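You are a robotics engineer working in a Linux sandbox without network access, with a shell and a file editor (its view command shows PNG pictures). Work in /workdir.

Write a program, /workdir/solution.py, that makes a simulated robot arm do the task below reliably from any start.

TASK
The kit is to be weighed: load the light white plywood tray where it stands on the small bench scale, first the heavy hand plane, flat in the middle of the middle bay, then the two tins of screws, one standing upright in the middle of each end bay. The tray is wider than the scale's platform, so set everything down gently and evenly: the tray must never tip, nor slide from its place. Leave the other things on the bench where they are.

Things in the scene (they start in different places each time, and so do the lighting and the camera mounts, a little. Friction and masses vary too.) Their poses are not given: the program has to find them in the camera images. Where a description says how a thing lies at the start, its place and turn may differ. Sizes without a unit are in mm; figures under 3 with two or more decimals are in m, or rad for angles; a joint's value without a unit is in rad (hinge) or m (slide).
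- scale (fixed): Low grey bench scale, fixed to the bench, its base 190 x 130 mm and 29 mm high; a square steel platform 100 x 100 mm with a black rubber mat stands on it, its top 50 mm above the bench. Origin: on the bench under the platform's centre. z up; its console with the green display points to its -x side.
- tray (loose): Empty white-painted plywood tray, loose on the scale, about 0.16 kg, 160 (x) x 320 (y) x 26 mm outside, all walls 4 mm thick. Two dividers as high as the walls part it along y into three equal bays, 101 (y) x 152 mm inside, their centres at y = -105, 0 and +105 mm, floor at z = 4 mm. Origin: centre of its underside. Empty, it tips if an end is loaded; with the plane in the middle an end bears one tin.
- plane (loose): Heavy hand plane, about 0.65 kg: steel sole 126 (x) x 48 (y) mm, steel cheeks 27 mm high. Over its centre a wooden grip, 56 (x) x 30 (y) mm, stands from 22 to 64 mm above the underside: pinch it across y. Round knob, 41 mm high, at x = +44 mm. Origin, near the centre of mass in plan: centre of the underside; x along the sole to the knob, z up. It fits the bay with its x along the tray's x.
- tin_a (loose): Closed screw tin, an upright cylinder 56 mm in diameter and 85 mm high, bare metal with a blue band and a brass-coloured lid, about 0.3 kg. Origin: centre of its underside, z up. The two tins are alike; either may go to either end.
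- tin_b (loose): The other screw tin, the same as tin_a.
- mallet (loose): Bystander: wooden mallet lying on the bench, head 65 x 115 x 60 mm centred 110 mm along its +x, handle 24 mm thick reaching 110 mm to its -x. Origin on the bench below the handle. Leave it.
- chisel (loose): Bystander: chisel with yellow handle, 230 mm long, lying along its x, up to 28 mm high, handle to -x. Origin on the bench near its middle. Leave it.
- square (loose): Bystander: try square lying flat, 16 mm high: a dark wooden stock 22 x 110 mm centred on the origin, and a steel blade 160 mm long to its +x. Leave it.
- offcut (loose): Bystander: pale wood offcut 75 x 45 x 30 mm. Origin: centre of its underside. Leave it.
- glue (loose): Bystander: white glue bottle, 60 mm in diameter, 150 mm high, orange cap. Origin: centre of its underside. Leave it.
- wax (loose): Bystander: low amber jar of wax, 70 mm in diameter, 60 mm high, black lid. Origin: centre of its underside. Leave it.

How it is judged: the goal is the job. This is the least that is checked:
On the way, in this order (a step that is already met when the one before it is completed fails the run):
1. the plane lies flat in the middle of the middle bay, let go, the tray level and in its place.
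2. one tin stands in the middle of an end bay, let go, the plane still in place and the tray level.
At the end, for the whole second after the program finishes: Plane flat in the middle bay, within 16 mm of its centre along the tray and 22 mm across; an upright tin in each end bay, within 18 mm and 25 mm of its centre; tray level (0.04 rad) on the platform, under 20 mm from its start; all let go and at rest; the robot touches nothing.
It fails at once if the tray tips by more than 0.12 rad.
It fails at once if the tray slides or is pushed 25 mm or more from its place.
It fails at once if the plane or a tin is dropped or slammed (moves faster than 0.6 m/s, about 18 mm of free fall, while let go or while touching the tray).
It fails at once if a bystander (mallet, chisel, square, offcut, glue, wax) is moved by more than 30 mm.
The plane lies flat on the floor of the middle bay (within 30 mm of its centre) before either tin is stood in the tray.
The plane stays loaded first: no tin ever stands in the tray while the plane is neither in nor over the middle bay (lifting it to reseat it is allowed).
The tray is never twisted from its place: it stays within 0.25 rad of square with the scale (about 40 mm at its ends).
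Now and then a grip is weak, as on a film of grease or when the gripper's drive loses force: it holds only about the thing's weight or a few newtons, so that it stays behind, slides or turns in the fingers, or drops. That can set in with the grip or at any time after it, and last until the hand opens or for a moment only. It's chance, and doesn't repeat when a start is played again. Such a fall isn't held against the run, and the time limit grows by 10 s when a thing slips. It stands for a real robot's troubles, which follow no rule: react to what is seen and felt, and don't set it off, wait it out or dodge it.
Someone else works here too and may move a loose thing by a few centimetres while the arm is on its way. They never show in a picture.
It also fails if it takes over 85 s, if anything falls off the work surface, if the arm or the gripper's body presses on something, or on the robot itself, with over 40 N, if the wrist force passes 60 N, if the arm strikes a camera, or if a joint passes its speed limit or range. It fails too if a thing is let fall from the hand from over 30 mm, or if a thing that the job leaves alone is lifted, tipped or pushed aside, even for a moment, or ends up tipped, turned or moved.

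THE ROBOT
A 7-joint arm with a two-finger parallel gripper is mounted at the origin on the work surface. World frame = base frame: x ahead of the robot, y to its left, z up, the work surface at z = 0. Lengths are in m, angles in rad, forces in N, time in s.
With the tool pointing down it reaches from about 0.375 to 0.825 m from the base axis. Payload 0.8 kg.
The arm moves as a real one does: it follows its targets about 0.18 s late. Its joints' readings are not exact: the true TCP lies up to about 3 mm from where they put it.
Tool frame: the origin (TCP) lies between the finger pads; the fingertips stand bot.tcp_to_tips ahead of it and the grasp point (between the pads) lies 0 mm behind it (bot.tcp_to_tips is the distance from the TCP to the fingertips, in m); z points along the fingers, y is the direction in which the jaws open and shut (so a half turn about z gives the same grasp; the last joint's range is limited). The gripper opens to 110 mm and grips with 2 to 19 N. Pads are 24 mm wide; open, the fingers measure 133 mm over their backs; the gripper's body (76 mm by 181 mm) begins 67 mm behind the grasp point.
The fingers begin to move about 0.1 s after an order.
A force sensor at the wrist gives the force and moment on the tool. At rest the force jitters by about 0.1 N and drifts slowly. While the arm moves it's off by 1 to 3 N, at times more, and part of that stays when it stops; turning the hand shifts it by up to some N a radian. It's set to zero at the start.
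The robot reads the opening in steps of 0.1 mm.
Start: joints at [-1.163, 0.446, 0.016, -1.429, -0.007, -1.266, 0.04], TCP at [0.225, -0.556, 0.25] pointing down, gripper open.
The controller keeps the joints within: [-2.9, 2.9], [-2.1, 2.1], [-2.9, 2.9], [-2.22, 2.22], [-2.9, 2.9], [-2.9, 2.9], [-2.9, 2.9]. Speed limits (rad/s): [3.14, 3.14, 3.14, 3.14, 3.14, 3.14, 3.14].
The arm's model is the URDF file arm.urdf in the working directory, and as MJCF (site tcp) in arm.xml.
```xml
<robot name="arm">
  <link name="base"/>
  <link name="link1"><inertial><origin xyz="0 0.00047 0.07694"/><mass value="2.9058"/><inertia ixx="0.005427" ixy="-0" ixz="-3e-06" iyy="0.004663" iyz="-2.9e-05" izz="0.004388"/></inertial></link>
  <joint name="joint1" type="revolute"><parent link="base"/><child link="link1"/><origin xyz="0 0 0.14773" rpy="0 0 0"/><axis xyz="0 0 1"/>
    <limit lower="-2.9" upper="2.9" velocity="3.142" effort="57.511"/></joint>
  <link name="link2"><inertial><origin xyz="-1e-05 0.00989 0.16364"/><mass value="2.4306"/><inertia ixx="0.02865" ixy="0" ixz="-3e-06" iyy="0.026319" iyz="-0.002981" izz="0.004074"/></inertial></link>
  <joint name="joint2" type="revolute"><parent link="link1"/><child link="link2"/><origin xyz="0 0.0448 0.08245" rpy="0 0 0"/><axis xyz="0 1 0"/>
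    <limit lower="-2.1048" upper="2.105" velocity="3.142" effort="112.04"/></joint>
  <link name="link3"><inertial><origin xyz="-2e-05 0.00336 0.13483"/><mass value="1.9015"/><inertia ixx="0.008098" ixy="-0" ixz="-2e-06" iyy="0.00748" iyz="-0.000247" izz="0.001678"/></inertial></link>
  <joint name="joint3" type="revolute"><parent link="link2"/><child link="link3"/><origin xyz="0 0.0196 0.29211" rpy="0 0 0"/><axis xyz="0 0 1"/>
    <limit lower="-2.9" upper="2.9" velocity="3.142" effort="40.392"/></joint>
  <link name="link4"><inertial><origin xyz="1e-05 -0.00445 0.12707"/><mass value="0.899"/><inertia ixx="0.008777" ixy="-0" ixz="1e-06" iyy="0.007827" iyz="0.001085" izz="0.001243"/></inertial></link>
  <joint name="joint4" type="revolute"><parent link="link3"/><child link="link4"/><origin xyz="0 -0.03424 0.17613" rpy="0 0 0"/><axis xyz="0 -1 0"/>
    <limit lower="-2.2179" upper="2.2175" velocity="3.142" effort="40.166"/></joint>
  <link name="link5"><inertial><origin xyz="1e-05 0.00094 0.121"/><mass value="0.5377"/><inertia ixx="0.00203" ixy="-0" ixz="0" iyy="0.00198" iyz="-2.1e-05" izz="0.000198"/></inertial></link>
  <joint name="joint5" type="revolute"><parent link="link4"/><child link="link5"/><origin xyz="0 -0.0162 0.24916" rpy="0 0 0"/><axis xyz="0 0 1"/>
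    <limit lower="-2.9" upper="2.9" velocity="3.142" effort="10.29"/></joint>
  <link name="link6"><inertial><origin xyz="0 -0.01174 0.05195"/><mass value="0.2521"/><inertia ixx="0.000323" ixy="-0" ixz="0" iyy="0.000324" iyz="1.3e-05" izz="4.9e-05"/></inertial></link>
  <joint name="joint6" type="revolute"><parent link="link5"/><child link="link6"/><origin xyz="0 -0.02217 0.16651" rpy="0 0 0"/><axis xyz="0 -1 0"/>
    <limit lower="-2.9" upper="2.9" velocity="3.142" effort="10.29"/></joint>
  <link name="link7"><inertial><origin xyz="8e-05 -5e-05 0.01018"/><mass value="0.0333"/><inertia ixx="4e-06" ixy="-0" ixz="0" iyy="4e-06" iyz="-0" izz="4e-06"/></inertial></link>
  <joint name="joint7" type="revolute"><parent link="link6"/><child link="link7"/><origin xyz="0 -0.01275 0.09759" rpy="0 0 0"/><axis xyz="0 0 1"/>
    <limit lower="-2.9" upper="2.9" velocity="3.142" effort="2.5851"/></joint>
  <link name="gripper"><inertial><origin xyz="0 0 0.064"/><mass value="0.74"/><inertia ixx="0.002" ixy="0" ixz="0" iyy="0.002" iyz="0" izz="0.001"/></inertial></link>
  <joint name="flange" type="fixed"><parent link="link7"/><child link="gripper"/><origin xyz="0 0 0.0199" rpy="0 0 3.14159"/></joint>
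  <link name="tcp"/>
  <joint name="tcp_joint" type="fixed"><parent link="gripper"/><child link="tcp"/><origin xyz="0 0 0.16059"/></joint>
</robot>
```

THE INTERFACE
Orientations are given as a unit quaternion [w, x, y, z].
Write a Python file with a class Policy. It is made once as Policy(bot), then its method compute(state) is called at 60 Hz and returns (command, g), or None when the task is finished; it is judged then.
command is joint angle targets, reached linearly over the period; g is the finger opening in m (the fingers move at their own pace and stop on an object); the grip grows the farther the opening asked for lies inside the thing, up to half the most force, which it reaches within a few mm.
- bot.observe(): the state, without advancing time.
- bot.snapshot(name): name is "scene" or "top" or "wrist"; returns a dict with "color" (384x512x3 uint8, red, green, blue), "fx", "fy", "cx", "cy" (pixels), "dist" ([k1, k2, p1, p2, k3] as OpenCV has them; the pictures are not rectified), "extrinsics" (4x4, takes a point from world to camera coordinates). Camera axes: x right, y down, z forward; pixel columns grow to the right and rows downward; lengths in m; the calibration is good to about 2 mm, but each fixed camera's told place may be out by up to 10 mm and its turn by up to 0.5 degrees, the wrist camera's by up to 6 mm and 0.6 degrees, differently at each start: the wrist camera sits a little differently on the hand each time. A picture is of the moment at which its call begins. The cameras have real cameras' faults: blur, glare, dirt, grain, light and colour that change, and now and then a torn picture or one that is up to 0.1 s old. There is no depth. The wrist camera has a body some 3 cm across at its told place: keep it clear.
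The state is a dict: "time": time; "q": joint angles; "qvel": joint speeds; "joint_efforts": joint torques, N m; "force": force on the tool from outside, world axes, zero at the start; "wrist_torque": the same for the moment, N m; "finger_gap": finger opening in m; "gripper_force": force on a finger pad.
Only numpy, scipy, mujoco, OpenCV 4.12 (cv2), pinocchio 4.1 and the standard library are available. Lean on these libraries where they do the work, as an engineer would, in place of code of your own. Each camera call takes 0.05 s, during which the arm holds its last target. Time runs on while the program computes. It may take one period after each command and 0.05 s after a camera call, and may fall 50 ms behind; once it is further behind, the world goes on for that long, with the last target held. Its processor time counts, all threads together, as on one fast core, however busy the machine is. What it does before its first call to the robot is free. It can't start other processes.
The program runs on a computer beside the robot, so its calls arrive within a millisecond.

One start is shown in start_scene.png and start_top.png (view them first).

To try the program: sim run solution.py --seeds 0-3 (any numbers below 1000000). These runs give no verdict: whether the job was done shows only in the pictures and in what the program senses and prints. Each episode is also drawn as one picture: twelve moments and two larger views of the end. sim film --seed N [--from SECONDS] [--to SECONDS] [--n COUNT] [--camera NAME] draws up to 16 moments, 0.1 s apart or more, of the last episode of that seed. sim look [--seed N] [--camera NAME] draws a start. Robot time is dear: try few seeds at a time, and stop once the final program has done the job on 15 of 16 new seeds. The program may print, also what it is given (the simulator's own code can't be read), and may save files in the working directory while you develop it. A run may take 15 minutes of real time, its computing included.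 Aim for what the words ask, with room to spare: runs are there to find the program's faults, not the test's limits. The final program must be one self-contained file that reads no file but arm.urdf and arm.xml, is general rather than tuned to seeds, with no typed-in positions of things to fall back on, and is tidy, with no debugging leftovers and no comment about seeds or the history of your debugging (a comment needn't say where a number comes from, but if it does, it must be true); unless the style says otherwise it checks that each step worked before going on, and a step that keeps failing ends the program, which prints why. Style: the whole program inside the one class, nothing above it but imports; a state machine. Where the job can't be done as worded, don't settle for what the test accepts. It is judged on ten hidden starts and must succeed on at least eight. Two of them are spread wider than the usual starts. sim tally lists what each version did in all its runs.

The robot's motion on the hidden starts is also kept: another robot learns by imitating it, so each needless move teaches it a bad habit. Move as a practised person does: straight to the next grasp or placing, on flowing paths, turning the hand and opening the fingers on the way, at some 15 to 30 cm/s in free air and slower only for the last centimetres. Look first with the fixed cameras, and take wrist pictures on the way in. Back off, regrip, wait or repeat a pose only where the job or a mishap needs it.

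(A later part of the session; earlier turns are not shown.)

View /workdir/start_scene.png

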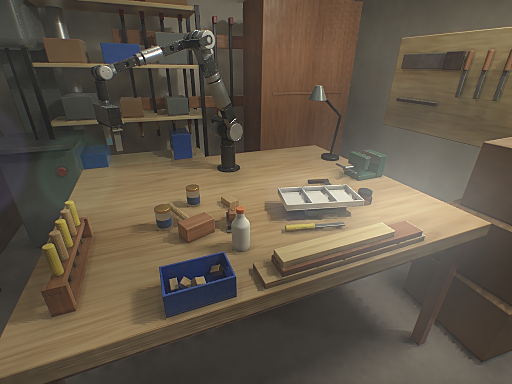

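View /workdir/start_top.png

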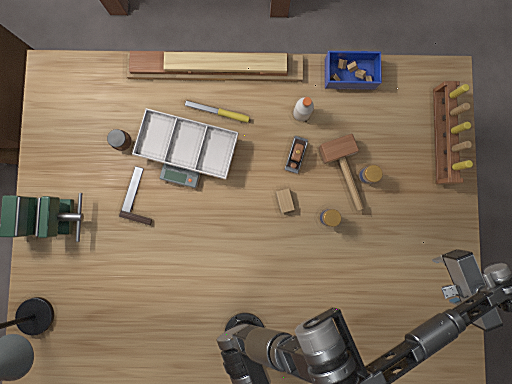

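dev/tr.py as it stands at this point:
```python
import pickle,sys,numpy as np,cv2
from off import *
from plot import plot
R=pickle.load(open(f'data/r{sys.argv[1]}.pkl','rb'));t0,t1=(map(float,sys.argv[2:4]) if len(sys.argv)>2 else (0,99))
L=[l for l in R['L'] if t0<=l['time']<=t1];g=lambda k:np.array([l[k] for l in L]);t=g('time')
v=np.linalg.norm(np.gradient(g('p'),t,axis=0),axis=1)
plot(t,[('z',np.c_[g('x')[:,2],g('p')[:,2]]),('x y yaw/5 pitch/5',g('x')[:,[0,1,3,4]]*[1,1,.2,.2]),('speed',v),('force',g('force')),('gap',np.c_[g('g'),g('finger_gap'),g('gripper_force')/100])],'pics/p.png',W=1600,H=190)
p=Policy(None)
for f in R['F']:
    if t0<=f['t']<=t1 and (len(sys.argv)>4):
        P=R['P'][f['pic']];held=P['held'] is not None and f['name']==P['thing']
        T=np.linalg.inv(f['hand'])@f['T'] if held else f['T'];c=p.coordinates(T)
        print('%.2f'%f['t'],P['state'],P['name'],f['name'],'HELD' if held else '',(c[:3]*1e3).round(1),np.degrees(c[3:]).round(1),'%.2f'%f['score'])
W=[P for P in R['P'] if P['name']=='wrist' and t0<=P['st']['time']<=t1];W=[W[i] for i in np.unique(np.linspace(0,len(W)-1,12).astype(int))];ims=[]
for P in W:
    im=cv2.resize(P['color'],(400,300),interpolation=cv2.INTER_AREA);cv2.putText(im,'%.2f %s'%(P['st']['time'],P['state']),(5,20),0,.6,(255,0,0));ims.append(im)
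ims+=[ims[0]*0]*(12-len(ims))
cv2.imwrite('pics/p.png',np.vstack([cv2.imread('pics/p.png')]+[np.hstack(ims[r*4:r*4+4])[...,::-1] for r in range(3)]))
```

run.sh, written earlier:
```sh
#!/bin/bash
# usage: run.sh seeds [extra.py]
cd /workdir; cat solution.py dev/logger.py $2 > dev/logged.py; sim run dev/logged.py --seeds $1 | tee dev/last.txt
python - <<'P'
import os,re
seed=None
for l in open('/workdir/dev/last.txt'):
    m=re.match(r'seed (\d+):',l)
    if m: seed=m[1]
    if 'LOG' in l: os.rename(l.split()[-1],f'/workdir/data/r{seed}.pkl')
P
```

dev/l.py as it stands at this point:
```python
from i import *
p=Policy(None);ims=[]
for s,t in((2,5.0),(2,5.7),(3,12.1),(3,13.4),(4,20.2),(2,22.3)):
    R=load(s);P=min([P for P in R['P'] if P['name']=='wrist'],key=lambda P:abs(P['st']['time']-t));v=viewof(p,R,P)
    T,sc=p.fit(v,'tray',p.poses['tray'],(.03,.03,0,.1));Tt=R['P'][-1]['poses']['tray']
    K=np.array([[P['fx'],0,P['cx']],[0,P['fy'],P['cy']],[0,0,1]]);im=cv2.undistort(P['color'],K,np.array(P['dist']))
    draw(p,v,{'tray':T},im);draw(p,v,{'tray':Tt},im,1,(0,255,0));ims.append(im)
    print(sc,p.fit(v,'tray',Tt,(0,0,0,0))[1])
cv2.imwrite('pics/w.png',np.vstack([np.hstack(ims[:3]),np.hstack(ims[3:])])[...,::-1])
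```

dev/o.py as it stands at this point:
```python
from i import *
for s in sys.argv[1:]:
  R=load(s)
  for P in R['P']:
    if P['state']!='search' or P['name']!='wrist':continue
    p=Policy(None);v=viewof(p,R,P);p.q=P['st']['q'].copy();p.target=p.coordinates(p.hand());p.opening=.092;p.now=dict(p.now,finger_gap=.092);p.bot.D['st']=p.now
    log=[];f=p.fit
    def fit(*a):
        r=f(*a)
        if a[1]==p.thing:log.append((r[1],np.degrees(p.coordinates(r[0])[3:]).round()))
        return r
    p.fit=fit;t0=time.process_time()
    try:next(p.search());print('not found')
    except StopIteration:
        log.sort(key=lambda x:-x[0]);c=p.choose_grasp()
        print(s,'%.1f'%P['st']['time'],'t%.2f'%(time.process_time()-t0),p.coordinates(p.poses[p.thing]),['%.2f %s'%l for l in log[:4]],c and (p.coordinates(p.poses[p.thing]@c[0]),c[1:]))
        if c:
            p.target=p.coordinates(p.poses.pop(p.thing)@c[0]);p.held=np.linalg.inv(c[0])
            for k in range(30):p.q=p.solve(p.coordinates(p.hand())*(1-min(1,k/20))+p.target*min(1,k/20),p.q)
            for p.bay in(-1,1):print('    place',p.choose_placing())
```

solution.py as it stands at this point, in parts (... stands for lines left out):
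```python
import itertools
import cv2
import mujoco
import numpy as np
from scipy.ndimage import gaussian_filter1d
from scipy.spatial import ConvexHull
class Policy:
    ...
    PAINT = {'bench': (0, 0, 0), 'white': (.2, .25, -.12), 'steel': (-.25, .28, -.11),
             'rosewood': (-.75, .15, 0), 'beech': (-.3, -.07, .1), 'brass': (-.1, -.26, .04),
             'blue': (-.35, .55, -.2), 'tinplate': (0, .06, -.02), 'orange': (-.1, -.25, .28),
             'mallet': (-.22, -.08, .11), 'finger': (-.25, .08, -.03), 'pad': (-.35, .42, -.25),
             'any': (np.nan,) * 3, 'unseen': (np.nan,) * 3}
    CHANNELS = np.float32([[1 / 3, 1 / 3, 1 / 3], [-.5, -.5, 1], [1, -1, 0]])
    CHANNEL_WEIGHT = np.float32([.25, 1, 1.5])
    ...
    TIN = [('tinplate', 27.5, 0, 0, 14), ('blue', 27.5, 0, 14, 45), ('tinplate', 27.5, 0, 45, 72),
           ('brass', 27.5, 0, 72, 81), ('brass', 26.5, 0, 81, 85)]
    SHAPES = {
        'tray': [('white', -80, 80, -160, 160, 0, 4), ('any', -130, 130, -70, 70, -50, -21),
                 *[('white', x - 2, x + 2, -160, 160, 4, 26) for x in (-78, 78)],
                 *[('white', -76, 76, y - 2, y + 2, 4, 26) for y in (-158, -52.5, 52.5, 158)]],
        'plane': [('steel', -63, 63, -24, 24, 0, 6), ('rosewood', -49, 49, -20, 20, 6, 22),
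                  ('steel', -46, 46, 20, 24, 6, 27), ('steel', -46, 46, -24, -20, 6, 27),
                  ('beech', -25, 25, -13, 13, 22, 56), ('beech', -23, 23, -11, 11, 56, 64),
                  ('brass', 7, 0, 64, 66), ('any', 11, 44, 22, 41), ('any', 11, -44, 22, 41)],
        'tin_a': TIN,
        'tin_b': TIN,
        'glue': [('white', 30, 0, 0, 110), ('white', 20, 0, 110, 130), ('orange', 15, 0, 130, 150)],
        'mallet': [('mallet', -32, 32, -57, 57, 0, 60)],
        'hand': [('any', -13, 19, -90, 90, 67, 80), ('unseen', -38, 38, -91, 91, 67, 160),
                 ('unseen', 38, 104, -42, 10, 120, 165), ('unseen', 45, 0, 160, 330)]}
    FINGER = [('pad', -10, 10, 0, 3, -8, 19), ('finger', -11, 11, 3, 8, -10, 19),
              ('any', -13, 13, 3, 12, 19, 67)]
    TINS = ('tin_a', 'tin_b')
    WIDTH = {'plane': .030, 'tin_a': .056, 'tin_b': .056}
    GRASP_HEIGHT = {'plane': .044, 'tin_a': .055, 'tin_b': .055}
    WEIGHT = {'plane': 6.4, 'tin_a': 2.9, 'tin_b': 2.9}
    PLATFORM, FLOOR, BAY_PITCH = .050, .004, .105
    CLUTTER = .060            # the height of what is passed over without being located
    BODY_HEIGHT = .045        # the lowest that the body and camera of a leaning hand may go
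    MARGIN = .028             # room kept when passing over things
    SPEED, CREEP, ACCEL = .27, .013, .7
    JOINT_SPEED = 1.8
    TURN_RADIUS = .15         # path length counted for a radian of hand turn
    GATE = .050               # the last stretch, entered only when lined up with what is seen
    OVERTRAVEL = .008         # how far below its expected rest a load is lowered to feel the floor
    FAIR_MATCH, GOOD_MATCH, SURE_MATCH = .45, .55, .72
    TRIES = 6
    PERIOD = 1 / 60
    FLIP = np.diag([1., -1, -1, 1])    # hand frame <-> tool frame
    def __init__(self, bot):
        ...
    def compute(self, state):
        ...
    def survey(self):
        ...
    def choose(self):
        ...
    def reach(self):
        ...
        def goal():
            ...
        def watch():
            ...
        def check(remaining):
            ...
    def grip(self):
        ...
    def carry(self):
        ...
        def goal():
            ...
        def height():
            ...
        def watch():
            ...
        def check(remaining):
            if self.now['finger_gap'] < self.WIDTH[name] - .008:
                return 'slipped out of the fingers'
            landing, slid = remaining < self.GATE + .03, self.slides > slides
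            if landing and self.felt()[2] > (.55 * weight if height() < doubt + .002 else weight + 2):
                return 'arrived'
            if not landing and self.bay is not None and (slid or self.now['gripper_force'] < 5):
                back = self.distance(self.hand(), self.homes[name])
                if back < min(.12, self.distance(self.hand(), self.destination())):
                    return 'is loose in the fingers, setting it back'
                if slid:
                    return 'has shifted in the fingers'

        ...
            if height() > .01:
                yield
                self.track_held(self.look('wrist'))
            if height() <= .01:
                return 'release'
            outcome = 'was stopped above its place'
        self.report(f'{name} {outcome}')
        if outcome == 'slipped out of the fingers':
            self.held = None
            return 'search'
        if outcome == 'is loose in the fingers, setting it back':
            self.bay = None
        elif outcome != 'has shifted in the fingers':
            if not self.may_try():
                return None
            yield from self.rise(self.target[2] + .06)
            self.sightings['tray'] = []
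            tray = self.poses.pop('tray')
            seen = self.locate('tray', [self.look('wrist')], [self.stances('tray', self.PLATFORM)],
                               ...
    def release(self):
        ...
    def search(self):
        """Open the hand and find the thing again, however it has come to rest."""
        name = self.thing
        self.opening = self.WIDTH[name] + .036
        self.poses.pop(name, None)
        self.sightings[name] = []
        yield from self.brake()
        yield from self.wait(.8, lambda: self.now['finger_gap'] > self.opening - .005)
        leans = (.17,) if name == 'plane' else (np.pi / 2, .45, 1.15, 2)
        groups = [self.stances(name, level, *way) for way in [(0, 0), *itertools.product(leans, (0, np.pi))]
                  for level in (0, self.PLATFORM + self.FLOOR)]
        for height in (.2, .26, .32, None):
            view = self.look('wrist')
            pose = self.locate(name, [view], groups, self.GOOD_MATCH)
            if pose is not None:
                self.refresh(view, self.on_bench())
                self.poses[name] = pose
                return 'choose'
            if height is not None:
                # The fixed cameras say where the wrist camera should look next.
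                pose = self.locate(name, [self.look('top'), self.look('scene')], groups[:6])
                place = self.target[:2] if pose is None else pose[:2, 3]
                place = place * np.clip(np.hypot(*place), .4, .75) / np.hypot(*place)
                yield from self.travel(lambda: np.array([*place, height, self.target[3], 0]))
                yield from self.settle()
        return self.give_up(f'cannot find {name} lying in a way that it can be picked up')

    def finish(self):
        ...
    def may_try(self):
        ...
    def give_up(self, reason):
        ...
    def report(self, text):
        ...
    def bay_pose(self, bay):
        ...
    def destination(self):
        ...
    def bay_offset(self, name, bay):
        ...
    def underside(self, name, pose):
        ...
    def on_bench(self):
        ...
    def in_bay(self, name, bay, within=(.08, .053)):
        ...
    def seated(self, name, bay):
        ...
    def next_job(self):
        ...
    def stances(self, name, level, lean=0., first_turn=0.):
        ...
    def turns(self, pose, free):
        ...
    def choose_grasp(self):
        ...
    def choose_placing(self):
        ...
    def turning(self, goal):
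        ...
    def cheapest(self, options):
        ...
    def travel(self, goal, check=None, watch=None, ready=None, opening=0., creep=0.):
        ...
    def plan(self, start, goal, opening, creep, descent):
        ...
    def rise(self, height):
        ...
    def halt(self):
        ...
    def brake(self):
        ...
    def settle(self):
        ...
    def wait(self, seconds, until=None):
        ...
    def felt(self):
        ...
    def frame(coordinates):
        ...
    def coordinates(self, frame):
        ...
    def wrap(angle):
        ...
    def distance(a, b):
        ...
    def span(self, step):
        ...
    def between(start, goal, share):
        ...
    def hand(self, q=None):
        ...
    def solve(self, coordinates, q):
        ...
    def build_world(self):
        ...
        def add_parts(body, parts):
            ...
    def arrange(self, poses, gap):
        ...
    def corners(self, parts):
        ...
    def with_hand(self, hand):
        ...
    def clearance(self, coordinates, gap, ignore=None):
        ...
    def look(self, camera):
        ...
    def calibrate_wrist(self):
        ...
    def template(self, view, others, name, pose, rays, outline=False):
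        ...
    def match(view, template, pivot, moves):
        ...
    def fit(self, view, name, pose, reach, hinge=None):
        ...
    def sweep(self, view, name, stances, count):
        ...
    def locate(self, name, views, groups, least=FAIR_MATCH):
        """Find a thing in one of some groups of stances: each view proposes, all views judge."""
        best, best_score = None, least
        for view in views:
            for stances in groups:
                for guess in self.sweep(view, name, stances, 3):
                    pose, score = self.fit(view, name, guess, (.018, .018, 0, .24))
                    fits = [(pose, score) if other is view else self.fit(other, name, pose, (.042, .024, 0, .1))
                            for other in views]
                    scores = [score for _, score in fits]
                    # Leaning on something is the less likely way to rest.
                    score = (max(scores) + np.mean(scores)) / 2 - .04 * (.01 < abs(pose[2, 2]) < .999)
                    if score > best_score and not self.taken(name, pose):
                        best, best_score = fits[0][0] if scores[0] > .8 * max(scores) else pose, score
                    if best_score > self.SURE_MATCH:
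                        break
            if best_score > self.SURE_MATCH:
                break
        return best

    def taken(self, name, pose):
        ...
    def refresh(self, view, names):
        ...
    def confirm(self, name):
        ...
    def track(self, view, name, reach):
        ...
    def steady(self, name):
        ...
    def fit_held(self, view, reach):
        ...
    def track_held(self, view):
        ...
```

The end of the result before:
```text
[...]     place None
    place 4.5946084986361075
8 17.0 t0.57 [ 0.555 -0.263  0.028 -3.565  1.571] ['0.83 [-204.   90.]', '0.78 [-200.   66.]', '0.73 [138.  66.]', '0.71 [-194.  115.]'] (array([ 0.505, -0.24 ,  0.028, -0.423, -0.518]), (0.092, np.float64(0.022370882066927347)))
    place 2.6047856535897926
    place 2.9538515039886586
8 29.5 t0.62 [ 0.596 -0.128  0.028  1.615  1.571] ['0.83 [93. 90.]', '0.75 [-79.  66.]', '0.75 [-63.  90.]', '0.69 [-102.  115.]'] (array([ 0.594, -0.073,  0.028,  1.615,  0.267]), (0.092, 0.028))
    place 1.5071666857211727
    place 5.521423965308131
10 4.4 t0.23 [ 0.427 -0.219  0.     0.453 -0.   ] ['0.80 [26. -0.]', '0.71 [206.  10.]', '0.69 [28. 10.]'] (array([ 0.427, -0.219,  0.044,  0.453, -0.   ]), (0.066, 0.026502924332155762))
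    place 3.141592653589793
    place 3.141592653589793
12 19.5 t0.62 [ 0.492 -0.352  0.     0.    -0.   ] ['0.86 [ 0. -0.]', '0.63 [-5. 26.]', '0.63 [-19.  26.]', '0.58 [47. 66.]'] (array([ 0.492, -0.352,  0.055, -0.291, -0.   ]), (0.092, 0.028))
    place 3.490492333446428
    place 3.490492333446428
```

```bash
cd /workdir; sed -i 's/pose, score = self.fit(view, name, guess, (.018, .018, 0, .24))/pose, score = self.fit(view, name, guess, (.018, .018, 0, .6 if name in self.TINS else .24))/' solution.py
cat >> dev/o.py <<'E'
    K=np.array([[P['fx'],0,P['cx']],[0,P['fy'],P['cy']],[0,0,1]]);im=cv2.resize(cv2.undistort(P['color'],K,np.array(P['dist'])),None,fx=2,fy=2)
    draw(p,v,{p.thing:found},im,2);q=v['project']@found@[0,0,.04,1];x,y=np.clip((q[:2]/q[2]*2).astype(int),170,[1024-170,768-170]);ims.append(im[y-170:y+170,x-170:x+170])
ims+=[ims[0]*0]*(-len(ims)%4)
cv2.imwrite('pics/w.png',np.vstack([np.hstack(ims[r:r+4]) for r in range(0,len(ims),4)])[...,::-1])
E
sed -i 's/c=p.choose_grasp()/c=p.choose_grasp();found=p.poses[p.thing]/' dev/o.py
export OMP_NUM_THREADS=1; python dev/o.py 5 6 7 8 10 12 | grep -v place
```

View /workdir/pics/w.png

```text
5 16.3 t0.53 [ 0.485 -0.219  0.028  0.578  1.571] ['0.87 [33. 90.]', '0.79 [ 34. 115.]', '0.79 [30. 66.]', '0.78 [-146.   90.]'] (array([ 0.531, -0.189,  0.028,  0.578,  0.518]), (0.092, 0.021603770089913474))
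5 28.6 t0.49 [ 0.617 -0.156  0.028  1.555  1.571] ['0.82 [89. 90.]', '0.72 [-92.  90.]', '0.71 [121.  66.]', '0.69 [-93.  66.]'] (array([ 0.618, -0.101,  0.028, -1.587, -0.518]), (0.092, np.float64(0.02237088206692732)))
6 17.8 t0.46 [ 0.533 -0.091  0.028  1.975  1.571] ['0.82 [113.  90.]', '0.76 [-67.  90.]', '0.75 [-242.   66.]', '0.73 [-79.  66.]'] (array([ 0.512, -0.041,  0.028, -1.166, -0.518]), (0.092, np.float64(0.02237088206692732)))
7 15.4 t0.71 [ 0.496 -0.074  0.028  1.26   1.571] ['0.84 [72. 90.]', '0.78 [251.  90.]', '0.77 [ 78. 115.]', '0.75 [-104.  115.]'] (array([ 0.512, -0.022,  0.028,  1.26 , -0.   ]), (0.092, 0.019000000000000013))
8 17.0 t0.39 [ 0.555 -0.264  0.028 -3.578  1.571] ['0.83 [-205.   90.]', '0.78 [-201.   66.]', '0.77 [-202.   66.]', '0.76 [-23.  90.]'] (array([ 0.505, -0.24 ,  0.028, -0.436, -0.518]), (0.092, np.float64(0.02237088206692732)))
8 29.5 t0.49 [ 0.597 -0.128  0.028  1.63   1.571] ['0.83 [93. 90.]', '0.77 [-82.  90.]', '0.74 [-80.  66.]', '0.69 [-102.  115.]'] (array([ 0.594, -0.073,  0.028,  1.63 ,  0.267]), (0.092, 0.028))
10 4.4 t0.23 [ 0.427 -0.219  0.     0.453 -0.   ] ['0.80 [26. -0.]', '0.71 [206.  10.]', '0.69 [28. 10.]'] (array([ 0.427, -0.219,  0.044,  0.453, -0.   ]), (0.066, 0.026502924332155762))
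12 19.5 t0.50 [ 0.492 -0.352  0.     0.    -0.   ] ['0.86 [ 0. -0.]', '0.63 [-5. 26.]', '0.63 [-19.  26.]', '0.58 [47. 66.]'] (array([ 0.492, -0.352,  0.055, -0.291, -0.   ]), (0.092, 0.028))
```

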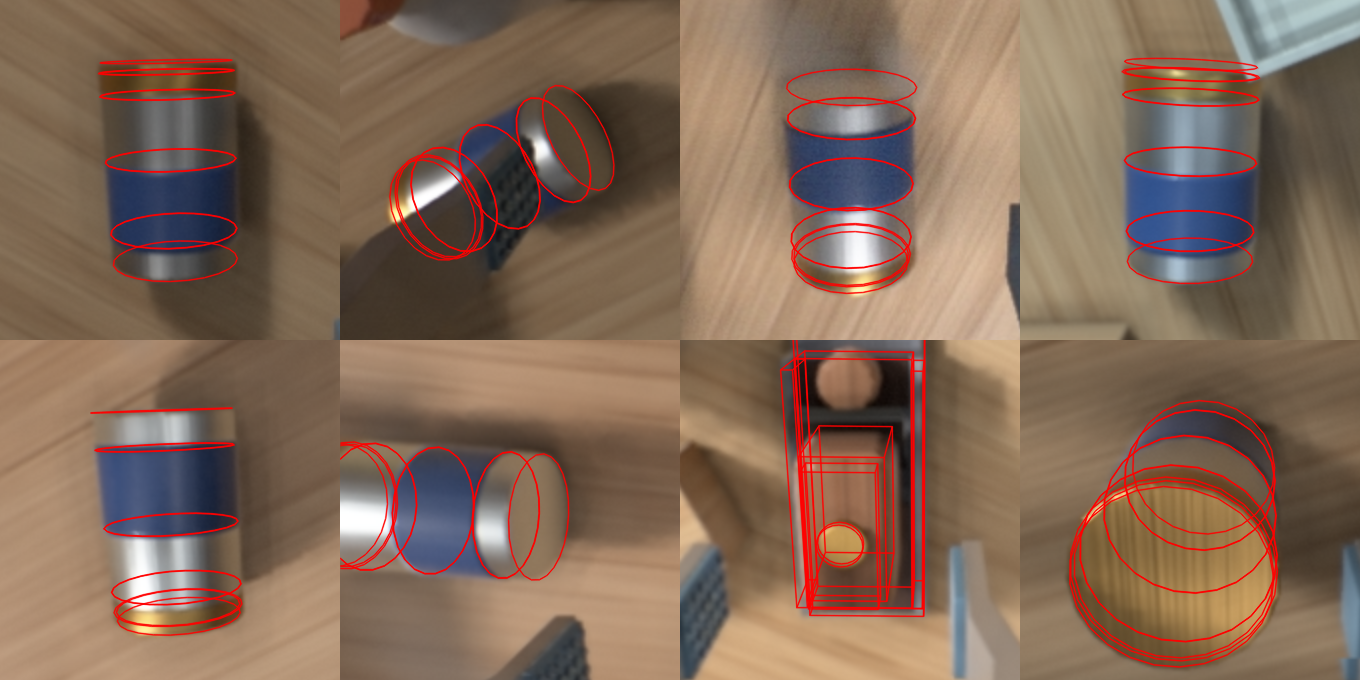

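```bash
cd /workdir; python - <<'E'
s=open('solution.py').read()
def rep(a,b):
    global s
    assert s.count(a)==1,a
    s=s.replace(a,b)
rep("""        for height in (.2, .26, .32, None):
            view = self.look('wrist')
            pose = self.locate(name, [view], groups, self.GOOD_MATCH)
""","""        for height in (.2, .26, .32, None):
            view = self.look('wrist')
            pose = self.locate(name, [view], groups, self.SURE_MATCH if height == .2 else self.GOOD_MATCH)
""")
open('solution.py','w').write(s)
E
cat > dev/sab2.py <<'E'


Logged = Policy
class Policy(Logged):
    """Test rig: eases the grip once on each load, until the program opens the hand."""
    weak = None; used = None
    def meddle(s, out):
        if s.used is None: s.used = set()
        n = s.thing
        if s.weak and out[1] > s.WIDTH[s.weak]: s.weak = None
        if s.held is not None and n not in s.used and s.bay is not None and n in s.homes:
            k = len(s.used); d = s.distance(s.hand(), s.destination()); h = (s.hand() @ s.held)[2, 3] - .054
            r = (abs(s.homes[n][0, 3]) * 1e4) % 1
            if (k == 0 and s.distance(s.hand(), s.homes[n]) > .02 + .1 * r) or (k == 1 and d < .01 and h < .04 + .05 * r) or (k == 2 and d < .03 + .06 * r):
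                s.used.add(n); s.weak = n; s.report('RIG weak %s d=%.3f h=%.3f' % (n, d, h))
        if s.weak and s.now['finger_gap'] > s.WIDTH[s.weak] - .001 and s.now['gripper_force'] > .05:
            return out[0], s.now['finger_gap'] - .00015
        return out
E
time dev/run.sh 13-16 dev/sab2.py
```

```text
seed 13: ran (25.32 s, 0.88 s of it while the program computed)
  peaks (forces smoothed over 0.04 s; joint_speed as a share of its limit): {'wrist_N': 11.6, 'joint_speed': 0.34}; upsets: ['plane was moved 32 mm at 2.0 s']
  printed:
      2.4 s  reaching for plane: it has moved
      4.9 s  RIG weak plane d=0.474 h=0.050
      8.3 s  plane set down, -0 mm along and -0 mm across its bay
     13.7 s  RIG weak tin_a d=0.004 h=0.044
     15.2 s  tin_a set down, +1 mm along and +1 mm across its bay
     21.1 s  RIG weak tin_b d=0.067 h=0.057
     22.8 s  tin_b set down, +1 mm along and +0 mm across its bay
     23.9 s  the tray is loaded
    LOG /workdir/data/run_398794971190.pkl
seed 14: ran (22.74 s, 0.61 s of it while the program computed)
  peaks (forces smoothed over 0.04 s; joint_speed as a share of its limit): {'wrist_N': 7.96, 'joint_speed': 0.19}
  printed:
      4.0 s  RIG weak plane d=0.427 h=0.049
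      7.2 s  plane set down, +0 mm along and +1 mm across its bay
     12.0 s  RIG weak tin_b d=0.004 h=0.044
     13.4 s  tin_b set down, -0 mm along and -0 mm across its bay
     18.7 s  RIG weak tin_a d=0.041 h=0.059
     20.3 s  tin_a set down, -1 mm along and -0 mm across its bay
     21.4 s  the tray is loaded
    LOG /workdir/data/run_401199563286.pkl
seed 15: ran (23.7 s, 0.68 s of it while the program computed)
  peaks (forces smoothed over 0.04 s; joint_speed as a share of its limit): {'wrist_N': 14.61, 'joint_speed': 0.18}
  printed:
      4.3 s  RIG weak plane d=0.457 h=0.033
      6.6 s  plane set down, +0 mm along and -6 mm across its bay
     12.0 s  RIG weak tin_a d=0.006 h=0.045
     13.4 s  tin_a set down, +0 mm along and -1 mm across its bay
     19.6 s  RIG weak tin_b d=0.035 h=0.059
     21.2 s  tin_b set down, +0 mm along and +0 mm across its bay
     22.3 s  the tray is loaded
    LOG /workdir/data/run_399198296166.pkl
seed 16: ran (28.94 s, 0.84 s of it while the program computed)
  peaks (forces smoothed over 0.04 s; joint_speed as a share of its limit): {'wrist_N': 7.47, 'joint_speed': 0.4}; upsets: ['plane was moved 20 mm at 1.4 s']
  printed:
      3.6 s  plane is loose in the fingers, setting it back
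      3.7 s  plane slipped out of the fingers
      6.9 s  RIG weak plane d=0.304 h=0.046
      7.5 s  plane has shifted in the fingers
      7.7 s  plane slipped out of the fingers
     12.9 s  plane set down, -1 mm along and -2 mm across its bay
     18.4 s  RIG weak tin_b d=0.010 h=0.050
     19.8 s  tin_b set down, +0 mm along and +0 mm across its bay
     24.8 s  RIG weak tin_a d=0.046 h=0.058
     26.5 s  tin_a set down, -0 mm along and +0 mm across its bay
     27.6 s  the tray is loaded
    LOG /workdir/data/run_457831309931.pkl
seed 13 drawn, picture: /workdir/pics/film_33_13.png
seed 14 drawn, picture: /workdir/pics/film_33_14.png
seed 15 drawn, picture: /workdir/pics/film_33_15.png
seed 16 drawn, picture: /workdir/pics/film_33_16.png
4 run

real	3m3.417s
user	0m0.133s
sys	0m0.047s
```

```bash
cd /workdir; export OMP_NUM_THREADS=1; python dev/tr.py 15 2.5 14 v | awk '$NF>0.3' | head -40; cp pics/p.png pics/p1.png; python dev/tr.py 13 0 9; cp pics/p.png pics/p2.png; python dev/tr.py 16 3 13
```

View /workdir/pics/p1.png

View /workdir/pics/p2.png

```text
2.70 reach wrist plane  [ 419.1 -190.4    0. ] [-7.3 -0. ] 0.78
3.43 grip wrist plane HELD [  3.2   0.  -43.6] [ 0.  -0.1] 0.80
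3.58 carry wrist plane HELD [  2.3   0.  -42.9] [-0.   1.1] 0.80
3.58 carry wrist plane HELD [  3.2   0.  -43.6] [ 0.  -0.1] 0.80
3.82 carry wrist plane HELD [  2.7  -0.  -43.6] [-0.   0.5] 0.80
3.82 carry wrist plane HELD [  3.2   0.  -43.6] [ 0.  -0.1] 0.80
4.05 carry wrist plane HELD [  2.1  -0.  -43.6] [-0.   1.3] 0.81
4.05 carry wrist plane HELD [  3.2   0.  -43.6] [ 0.  -0.1] 0.80
4.27 carry wrist plane HELD [  2.1  -0.  -43.2] [0.  1.3] 0.83
4.27 carry wrist plane HELD [  3.2   0.  -43.6] [ 0.  -0.1] 0.83
4.50 carry wrist plane HELD [  2.1   0.  -43.2] [-0.   1.3] 0.82
4.50 carry wrist plane HELD [  3.2   0.  -43.6] [ 0.  -0.1] 0.82
4.72 carry wrist plane HELD [  2.1   0.  -42.3] [-0.   1.3] 0.83
4.72 carry wrist plane HELD [  3.2   0.  -43.6] [ 0.  -0.1] 0.82
4.93 carry wrist plane HELD [  2.1   0.  -42.3] [-0.   1.3] 0.83
4.93 carry wrist plane HELD [  3.2   0.  -43.6] [ 0.  -0.1] 0.83
5.15 carry wrist plane HELD [  2.7  -0.  -43. ] [0.  0.5] 0.80
5.15 carry wrist plane HELD [  3.2   0.  -43.6] [ 0.  -0.1] 0.80
5.37 carry wrist plane HELD [  2.7  -0.  -42.6] [0.  0.5] 0.82
5.37 carry wrist plane HELD [  3.2   0.  -43.6] [ 0.  -0.1] 0.82
5.58 carry wrist tray  [591.6 272.7  50. ] [ 1.1 -0. ] 0.76
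5.58 carry wrist plane HELD [  3.5  -0.  -43.5] [-0.  -0.6] 0.88
5.58 carry wrist plane HELD [  3.2   0.  -43.6] [ 0.  -0.1] 0.88
5.80 carry wrist tray  [593.3 273.3  50. ] [ 0.6 -0. ] 0.82
5.80 carry wrist plane HELD [  3.5  -0.  -42.8] [-0.  -0.6] 0.89
5.80 carry wrist plane HELD [  3.2   0.  -43.6] [ 0.  -0.1] 0.89
6.02 carry wrist tray  [594.1 274.2  50. ] [ 0.6 -0. ] 0.82
6.02 carry wrist plane HELD [  4.1   0.  -42.9] [ 0.  -1.4] 0.88
6.02 carry wrist plane HELD [  3.2   0.  -43.6] [ 0.  -0.1] 0.88
6.32 carry wrist plane HELD [ -4.8   0.  -69.6] [ 0.  11.5] 0.84
6.32 carry wrist plane HELD [  3.2   0.  -43.6] [ 0.  -0.1] 0.55
6.38 release top glue  [ 767.  -194.6    0. ] [ 0. -0.] 0.79
6.38 release top tin_a  [675.  -75.6   0. ] [ 0. -0.] 0.79
6.38 release top tin_b  [ 569.3 -239.4    0. ] [ 0. -0.] 0.81
6.38 release top mallet  [ 540.1 -438.1    0. ] [16.6 -0. ] 0.59
6.60 release wrist plane  [586.9 273.5  54. ] [-2.2 -0. ] 0.88
7.72 reach wrist tin_a  [674.1 -78.3   0. ] [ 0. -0.] 0.90
7.93 reach wrist tin_a  [673.  -78.3   0. ] [ 0. -0.] 0.91
8.15 reach wrist tin_a  [673.  -79.2   0. ] [ 0. -0.] 0.85
8.37 reach wrist tin_a  [672.3 -78.3   0. ] [ 0. -0.] 0.83
```

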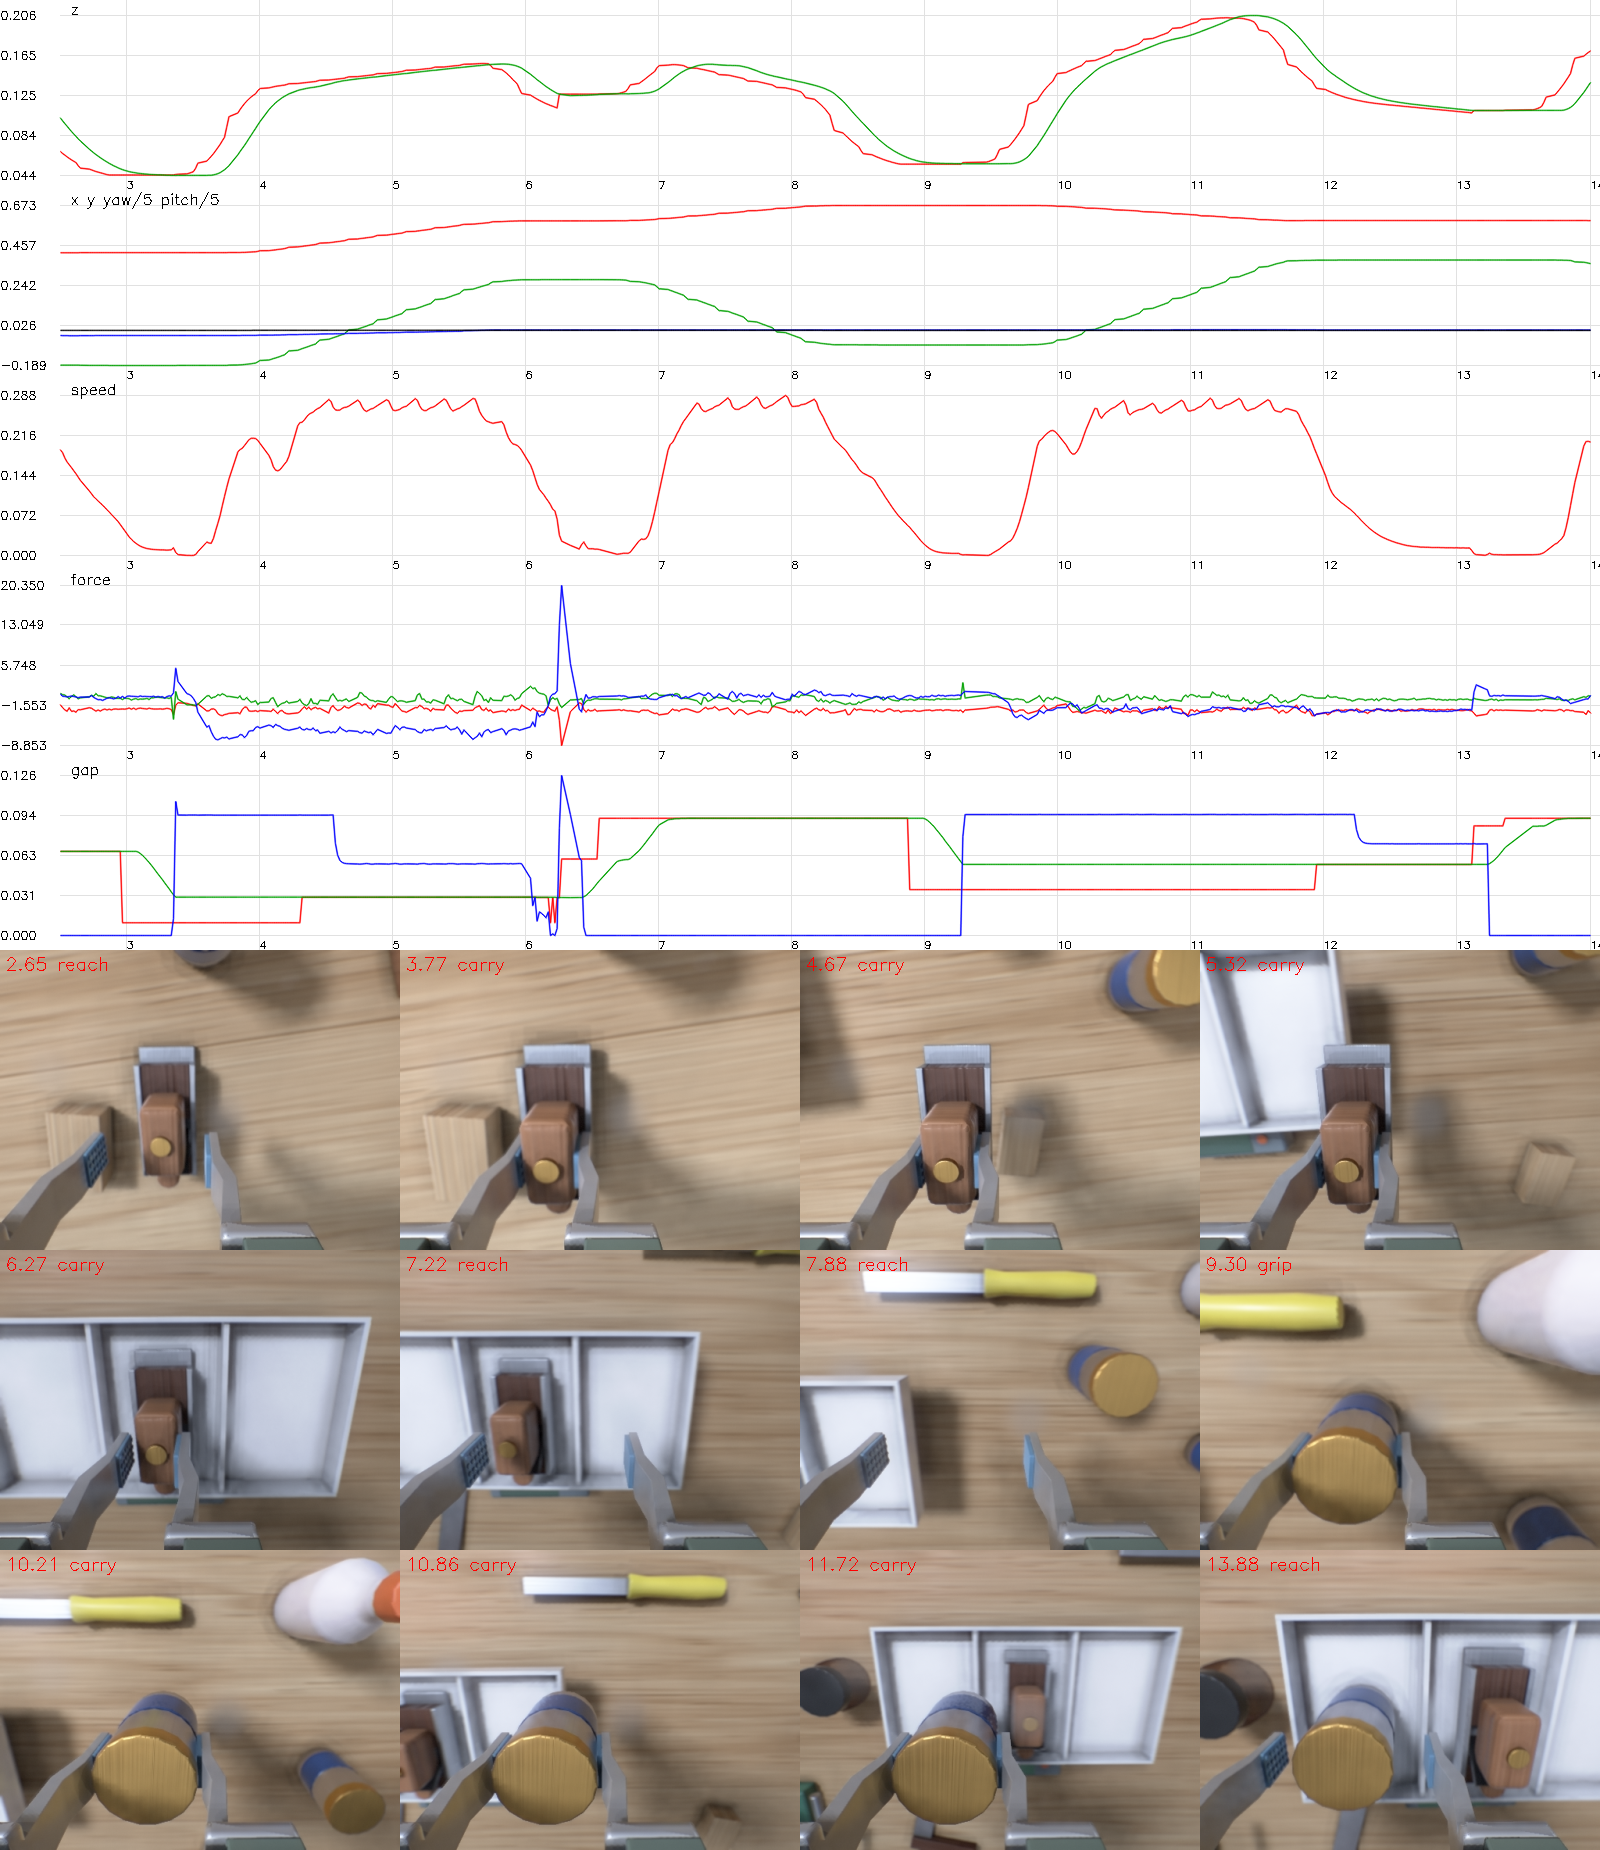

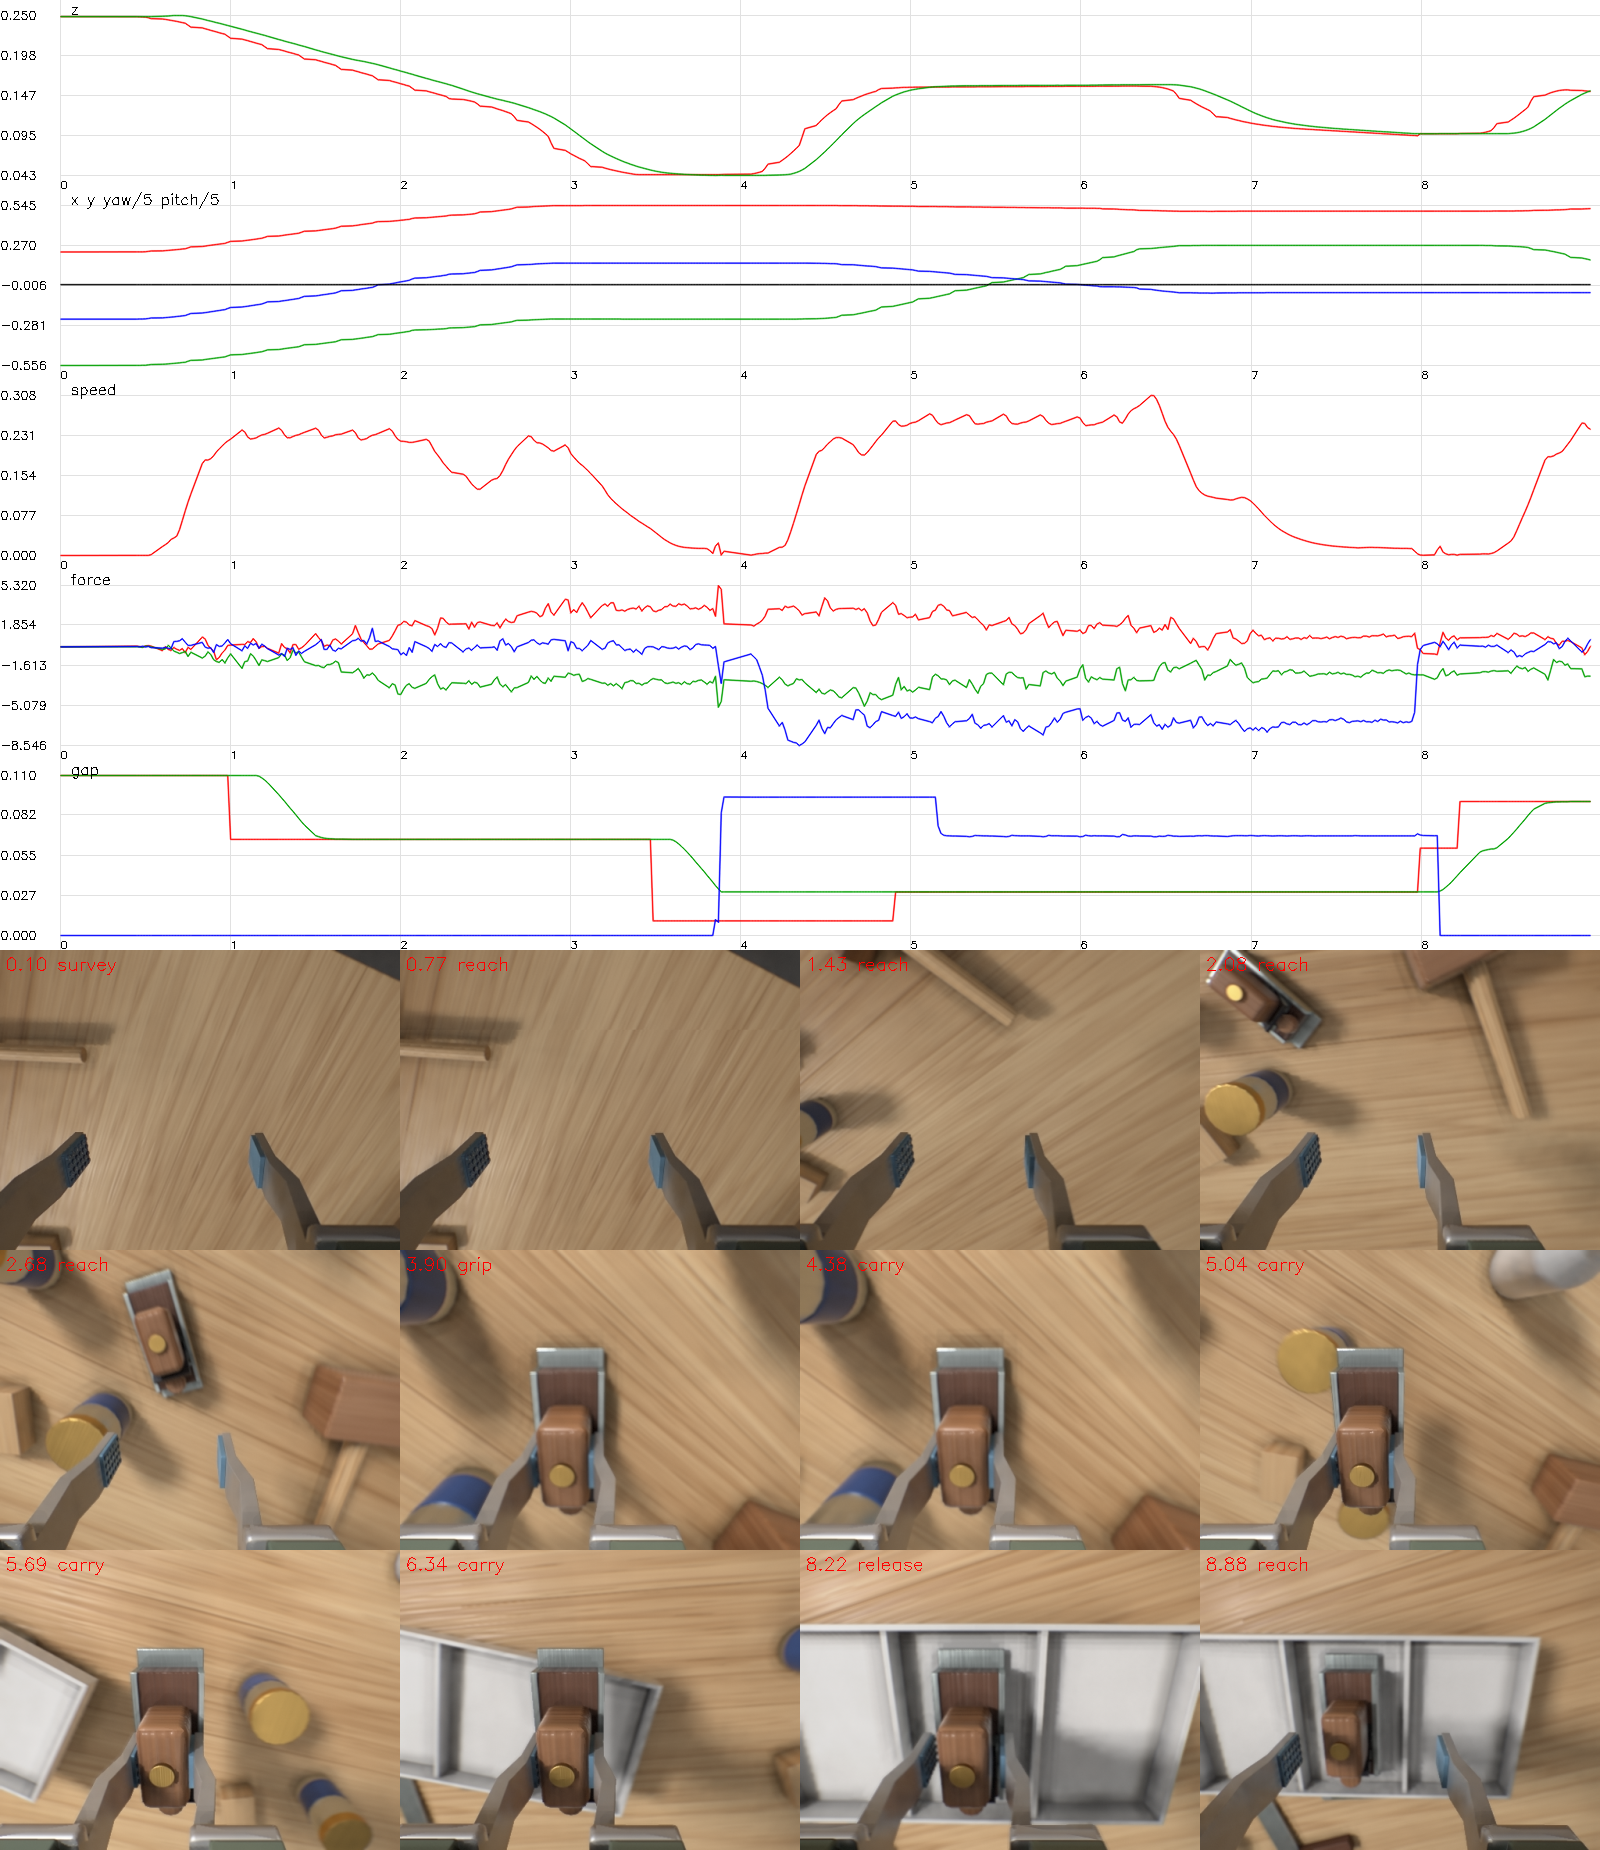

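```bash
cd /workdir; python - <<'E'
s=open('solution.py').read()
def rep(a,b):
    global s
    assert s.count(a)==1,a
    s=s.replace(a,b)
rep("""            if self.now['finger_gap'] < self.WIDTH[name] - .008:
""","""            if self.now['finger_gap'] < self.WIDTH[name] - (.002 if self.now['gripper_force'] < .5 else .008):
""")
rep("""        if outcome == 'slipped out of the fingers':
            self.held = None
""","""        if outcome == 'slipped out of the fingers':
            if self.velocity[2] < 0:    # do not follow it down and jab it
                self.halt()
                self.target[2] += .025
            self.held = None
""")
open('solution.py','w').write(s)
E
cat > dev/sab3.py <<'E'


Logged = Policy
class Policy(Logged):
    """Test rig: lets each load go once, over the tray."""
    until = -1; used = None
    def meddle(s, out):
        if s.used is None: s.used = set()
        n = s.thing; t = s.now['time']
        if s.held is not None and n not in s.used and s.bay is not None and n in s.homes:
            k = len(s.used); d = s.distance(s.hand(), s.destination()); h = (s.hand() @ s.held)[2, 3] - .054
            r = (abs(s.homes[n][0, 3]) * 1e4) % 1
            if (k == 0 and d < .02 + .04 * r) or (k == 1 and d < .01 + .07 * r) or (k == 2 and d < .03 + .05 * r):
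                s.used.add(n); s.until = t + .08; s.report('RIG drop %s d=%.3f h=%.3f' % (n, d, h))
        return (out[0], s.WIDTH[n] + .003) if t < s.until else out
E
time dev/run.sh 17-20 dev/sab3.py
```

```text
seed 17: stopped at 33.23 s: the program stopped with an error, or used up its computing time (33.23 s, 1.18 s of it while the program computed)
  peaks (forces smoothed over 0.04 s; joint_speed as a share of its limit): {'wrist_N': 8.88, 'joint_speed': 0.34}
  printed:
    Traceback (most recent call last):
      File "/workdir/dev/logged.py", line 943, in compute
        if out is None or st['time'] > 83: s.save(); return None
                                           ~~~~~~^^
      File "/workdir/dev/logged.py", line 937, in save
        fn = '/workdir/data/run_%d.pkl' % (time.time_ns() % 10**12); pickle.dump(dict(L=s.L, P=s.P, F=s.F, hand_eye=s.hand_eye), open(fn, 'wb')); print('LOG', fn)
                                                                     ~~~~~~~~~~~^^^^^^^^^^^^^^^^^^^^^^^^^^^^^^^^^^^^^^^^^^^^^^^^^^^^^^^^^^^^^^^^
    OSError: [Errno 27] File too large
      6.2 s  RIG drop plane d=0.022 h=0.059
      6.5 s  plane was stopped above its place
      7.8 s  plane slipped out of the fingers
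      8.8 s  reaching for plane: it has moved
     12.0 s  plane set down, -0 mm along and +1 mm across its bay
     18.4 s  RIG drop tin_b d=0.031 h=0.069
     18.8 s  tin_b was stopped above its place
     20.0 s  tin_b slipped out of the fingers
     24.6 s  tin_b set down, -0 mm along and +1 mm across its bay
     31.1 s  RIG drop tin_a d=0.073 h=0.059
     31.4 s  tin_a slipped out of the fingers
     33.2 s  the tray is loaded
seed 18: stopped at 38.70 s: the program stopped with an error, or used up its computing time (38.7 s, 1.52 s of it while the program computed)
  peaks (forces smoothed over 0.04 s; joint_speed as a share of its limit): {'wrist_N': 8.54, 'joint_speed': 0.47}; upsets: ['plane was moved 35 mm at 2.0 s']
  printed:
    Traceback (most recent call last):
      File "/workdir/dev/logged.py", line 943, in compute
        if out is None or st['time'] > 83: s.save(); return None
                                           ~~~~~~^^
      File "/workdir/dev/logged.py", line 937, in save
        fn = '/workdir/data/run_%d.pkl' % (time.time_ns() % 10**12); pickle.dump(dict(L=s.L, P=s.P, F=s.F, hand_eye=s.hand_eye), open(fn, 'wb')); print('LOG', fn)
                                                                     ~~~~~~~~~~~^^^^^^^^^^^^^^^^^^^^^^^^^^^^^^^^^^^^^^^^^^^^^^^^^^^^^^^^^^^^^^^^
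    OSError: [Errno 27] File too large
      2.5 s  reaching for plane: it has moved
      4.5 s  plane is loose in the fingers, setting it back
      4.6 s  plane slipped out of the fingers
      9.1 s  RIG drop plane d=0.037 h=0.061
      9.3 s  plane slipped out of the fingers
     13.6 s  plane set down, +0 mm along and +0 mm across its bay
     18.9 s  RIG drop tin_b d=0.072 h=0.091
     19.2 s  tin_b slipped out of the fingers
     26.8 s  tin_b set down, -1 mm along and +1 mm across its bay
     33.0 s  RIG drop tin_a d=0.063 h=0.089
     33.3 s  tin_a slipped out of the fingers
     37.6 s  tin_a set down, +0 mm along and +0 mm across its bay
     38.7 s  the tray is loaded
seed 19: ran (17.95 s, 0.73 s of it while the program computed)
  peaks (forces smoothed over 0.04 s; joint_speed as a share of its limit): {'wrist_N': 7.79, 'joint_speed': 0.21}
  printed:
      5.8 s  RIG drop plane d=0.037 h=0.058
      6.0 s  plane slipped out of the fingers
     10.3 s  plane set down, +0 mm along and -0 mm across its bay
     15.6 s  RIG drop tin_a d=0.034 h=0.072
     15.8 s  tin_a slipped out of the fingers
     16.3 s  stopped: no room or reach to grasp tin_a
    LOG /workdir/data/run_607005589610.pkl
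seed 20: ran (13.32 s, 0.44 s of it while the program computed)
  peaks (forces smoothed over 0.04 s; joint_speed as a share of its limit): {'wrist_N': 8.28, 'joint_speed': 0.2}; upsets: ['plane was moved 26 mm at 1.6 s']
  printed:
      1.9 s  reaching for plane: it has moved
      5.2 s  RIG drop plane d=0.032 h=0.060
      5.4 s  plane slipped out of the fingers
     11.1 s  RIG drop tin_a d=0.033 h=0.073
     11.3 s  tin_a slipped out of the fingers
     11.9 s  stopped: no room or reach to grasp tin_a
    LOG /workdir/data/run_587061002408.pkl
seed 17 drawn, picture: /workdir/pics/film_37_17.png
seed 18 drawn, picture: /workdir/pics/film_37_18.png
seed 19 drawn, picture: /workdir/pics/film_37_19.png
seed 20 drawn, picture: /workdir/pics/film_37_20.png
4 run
Traceback (most recent call last):
  File "<stdin>", line 6, in <module>
FileNotFoundError: [Errno 2] No such file or directory: 'fn)' -> '/workdir/data/r17.pkl'

real	3m46.443s
user	0m0.151s
sys	0m0.083s
```

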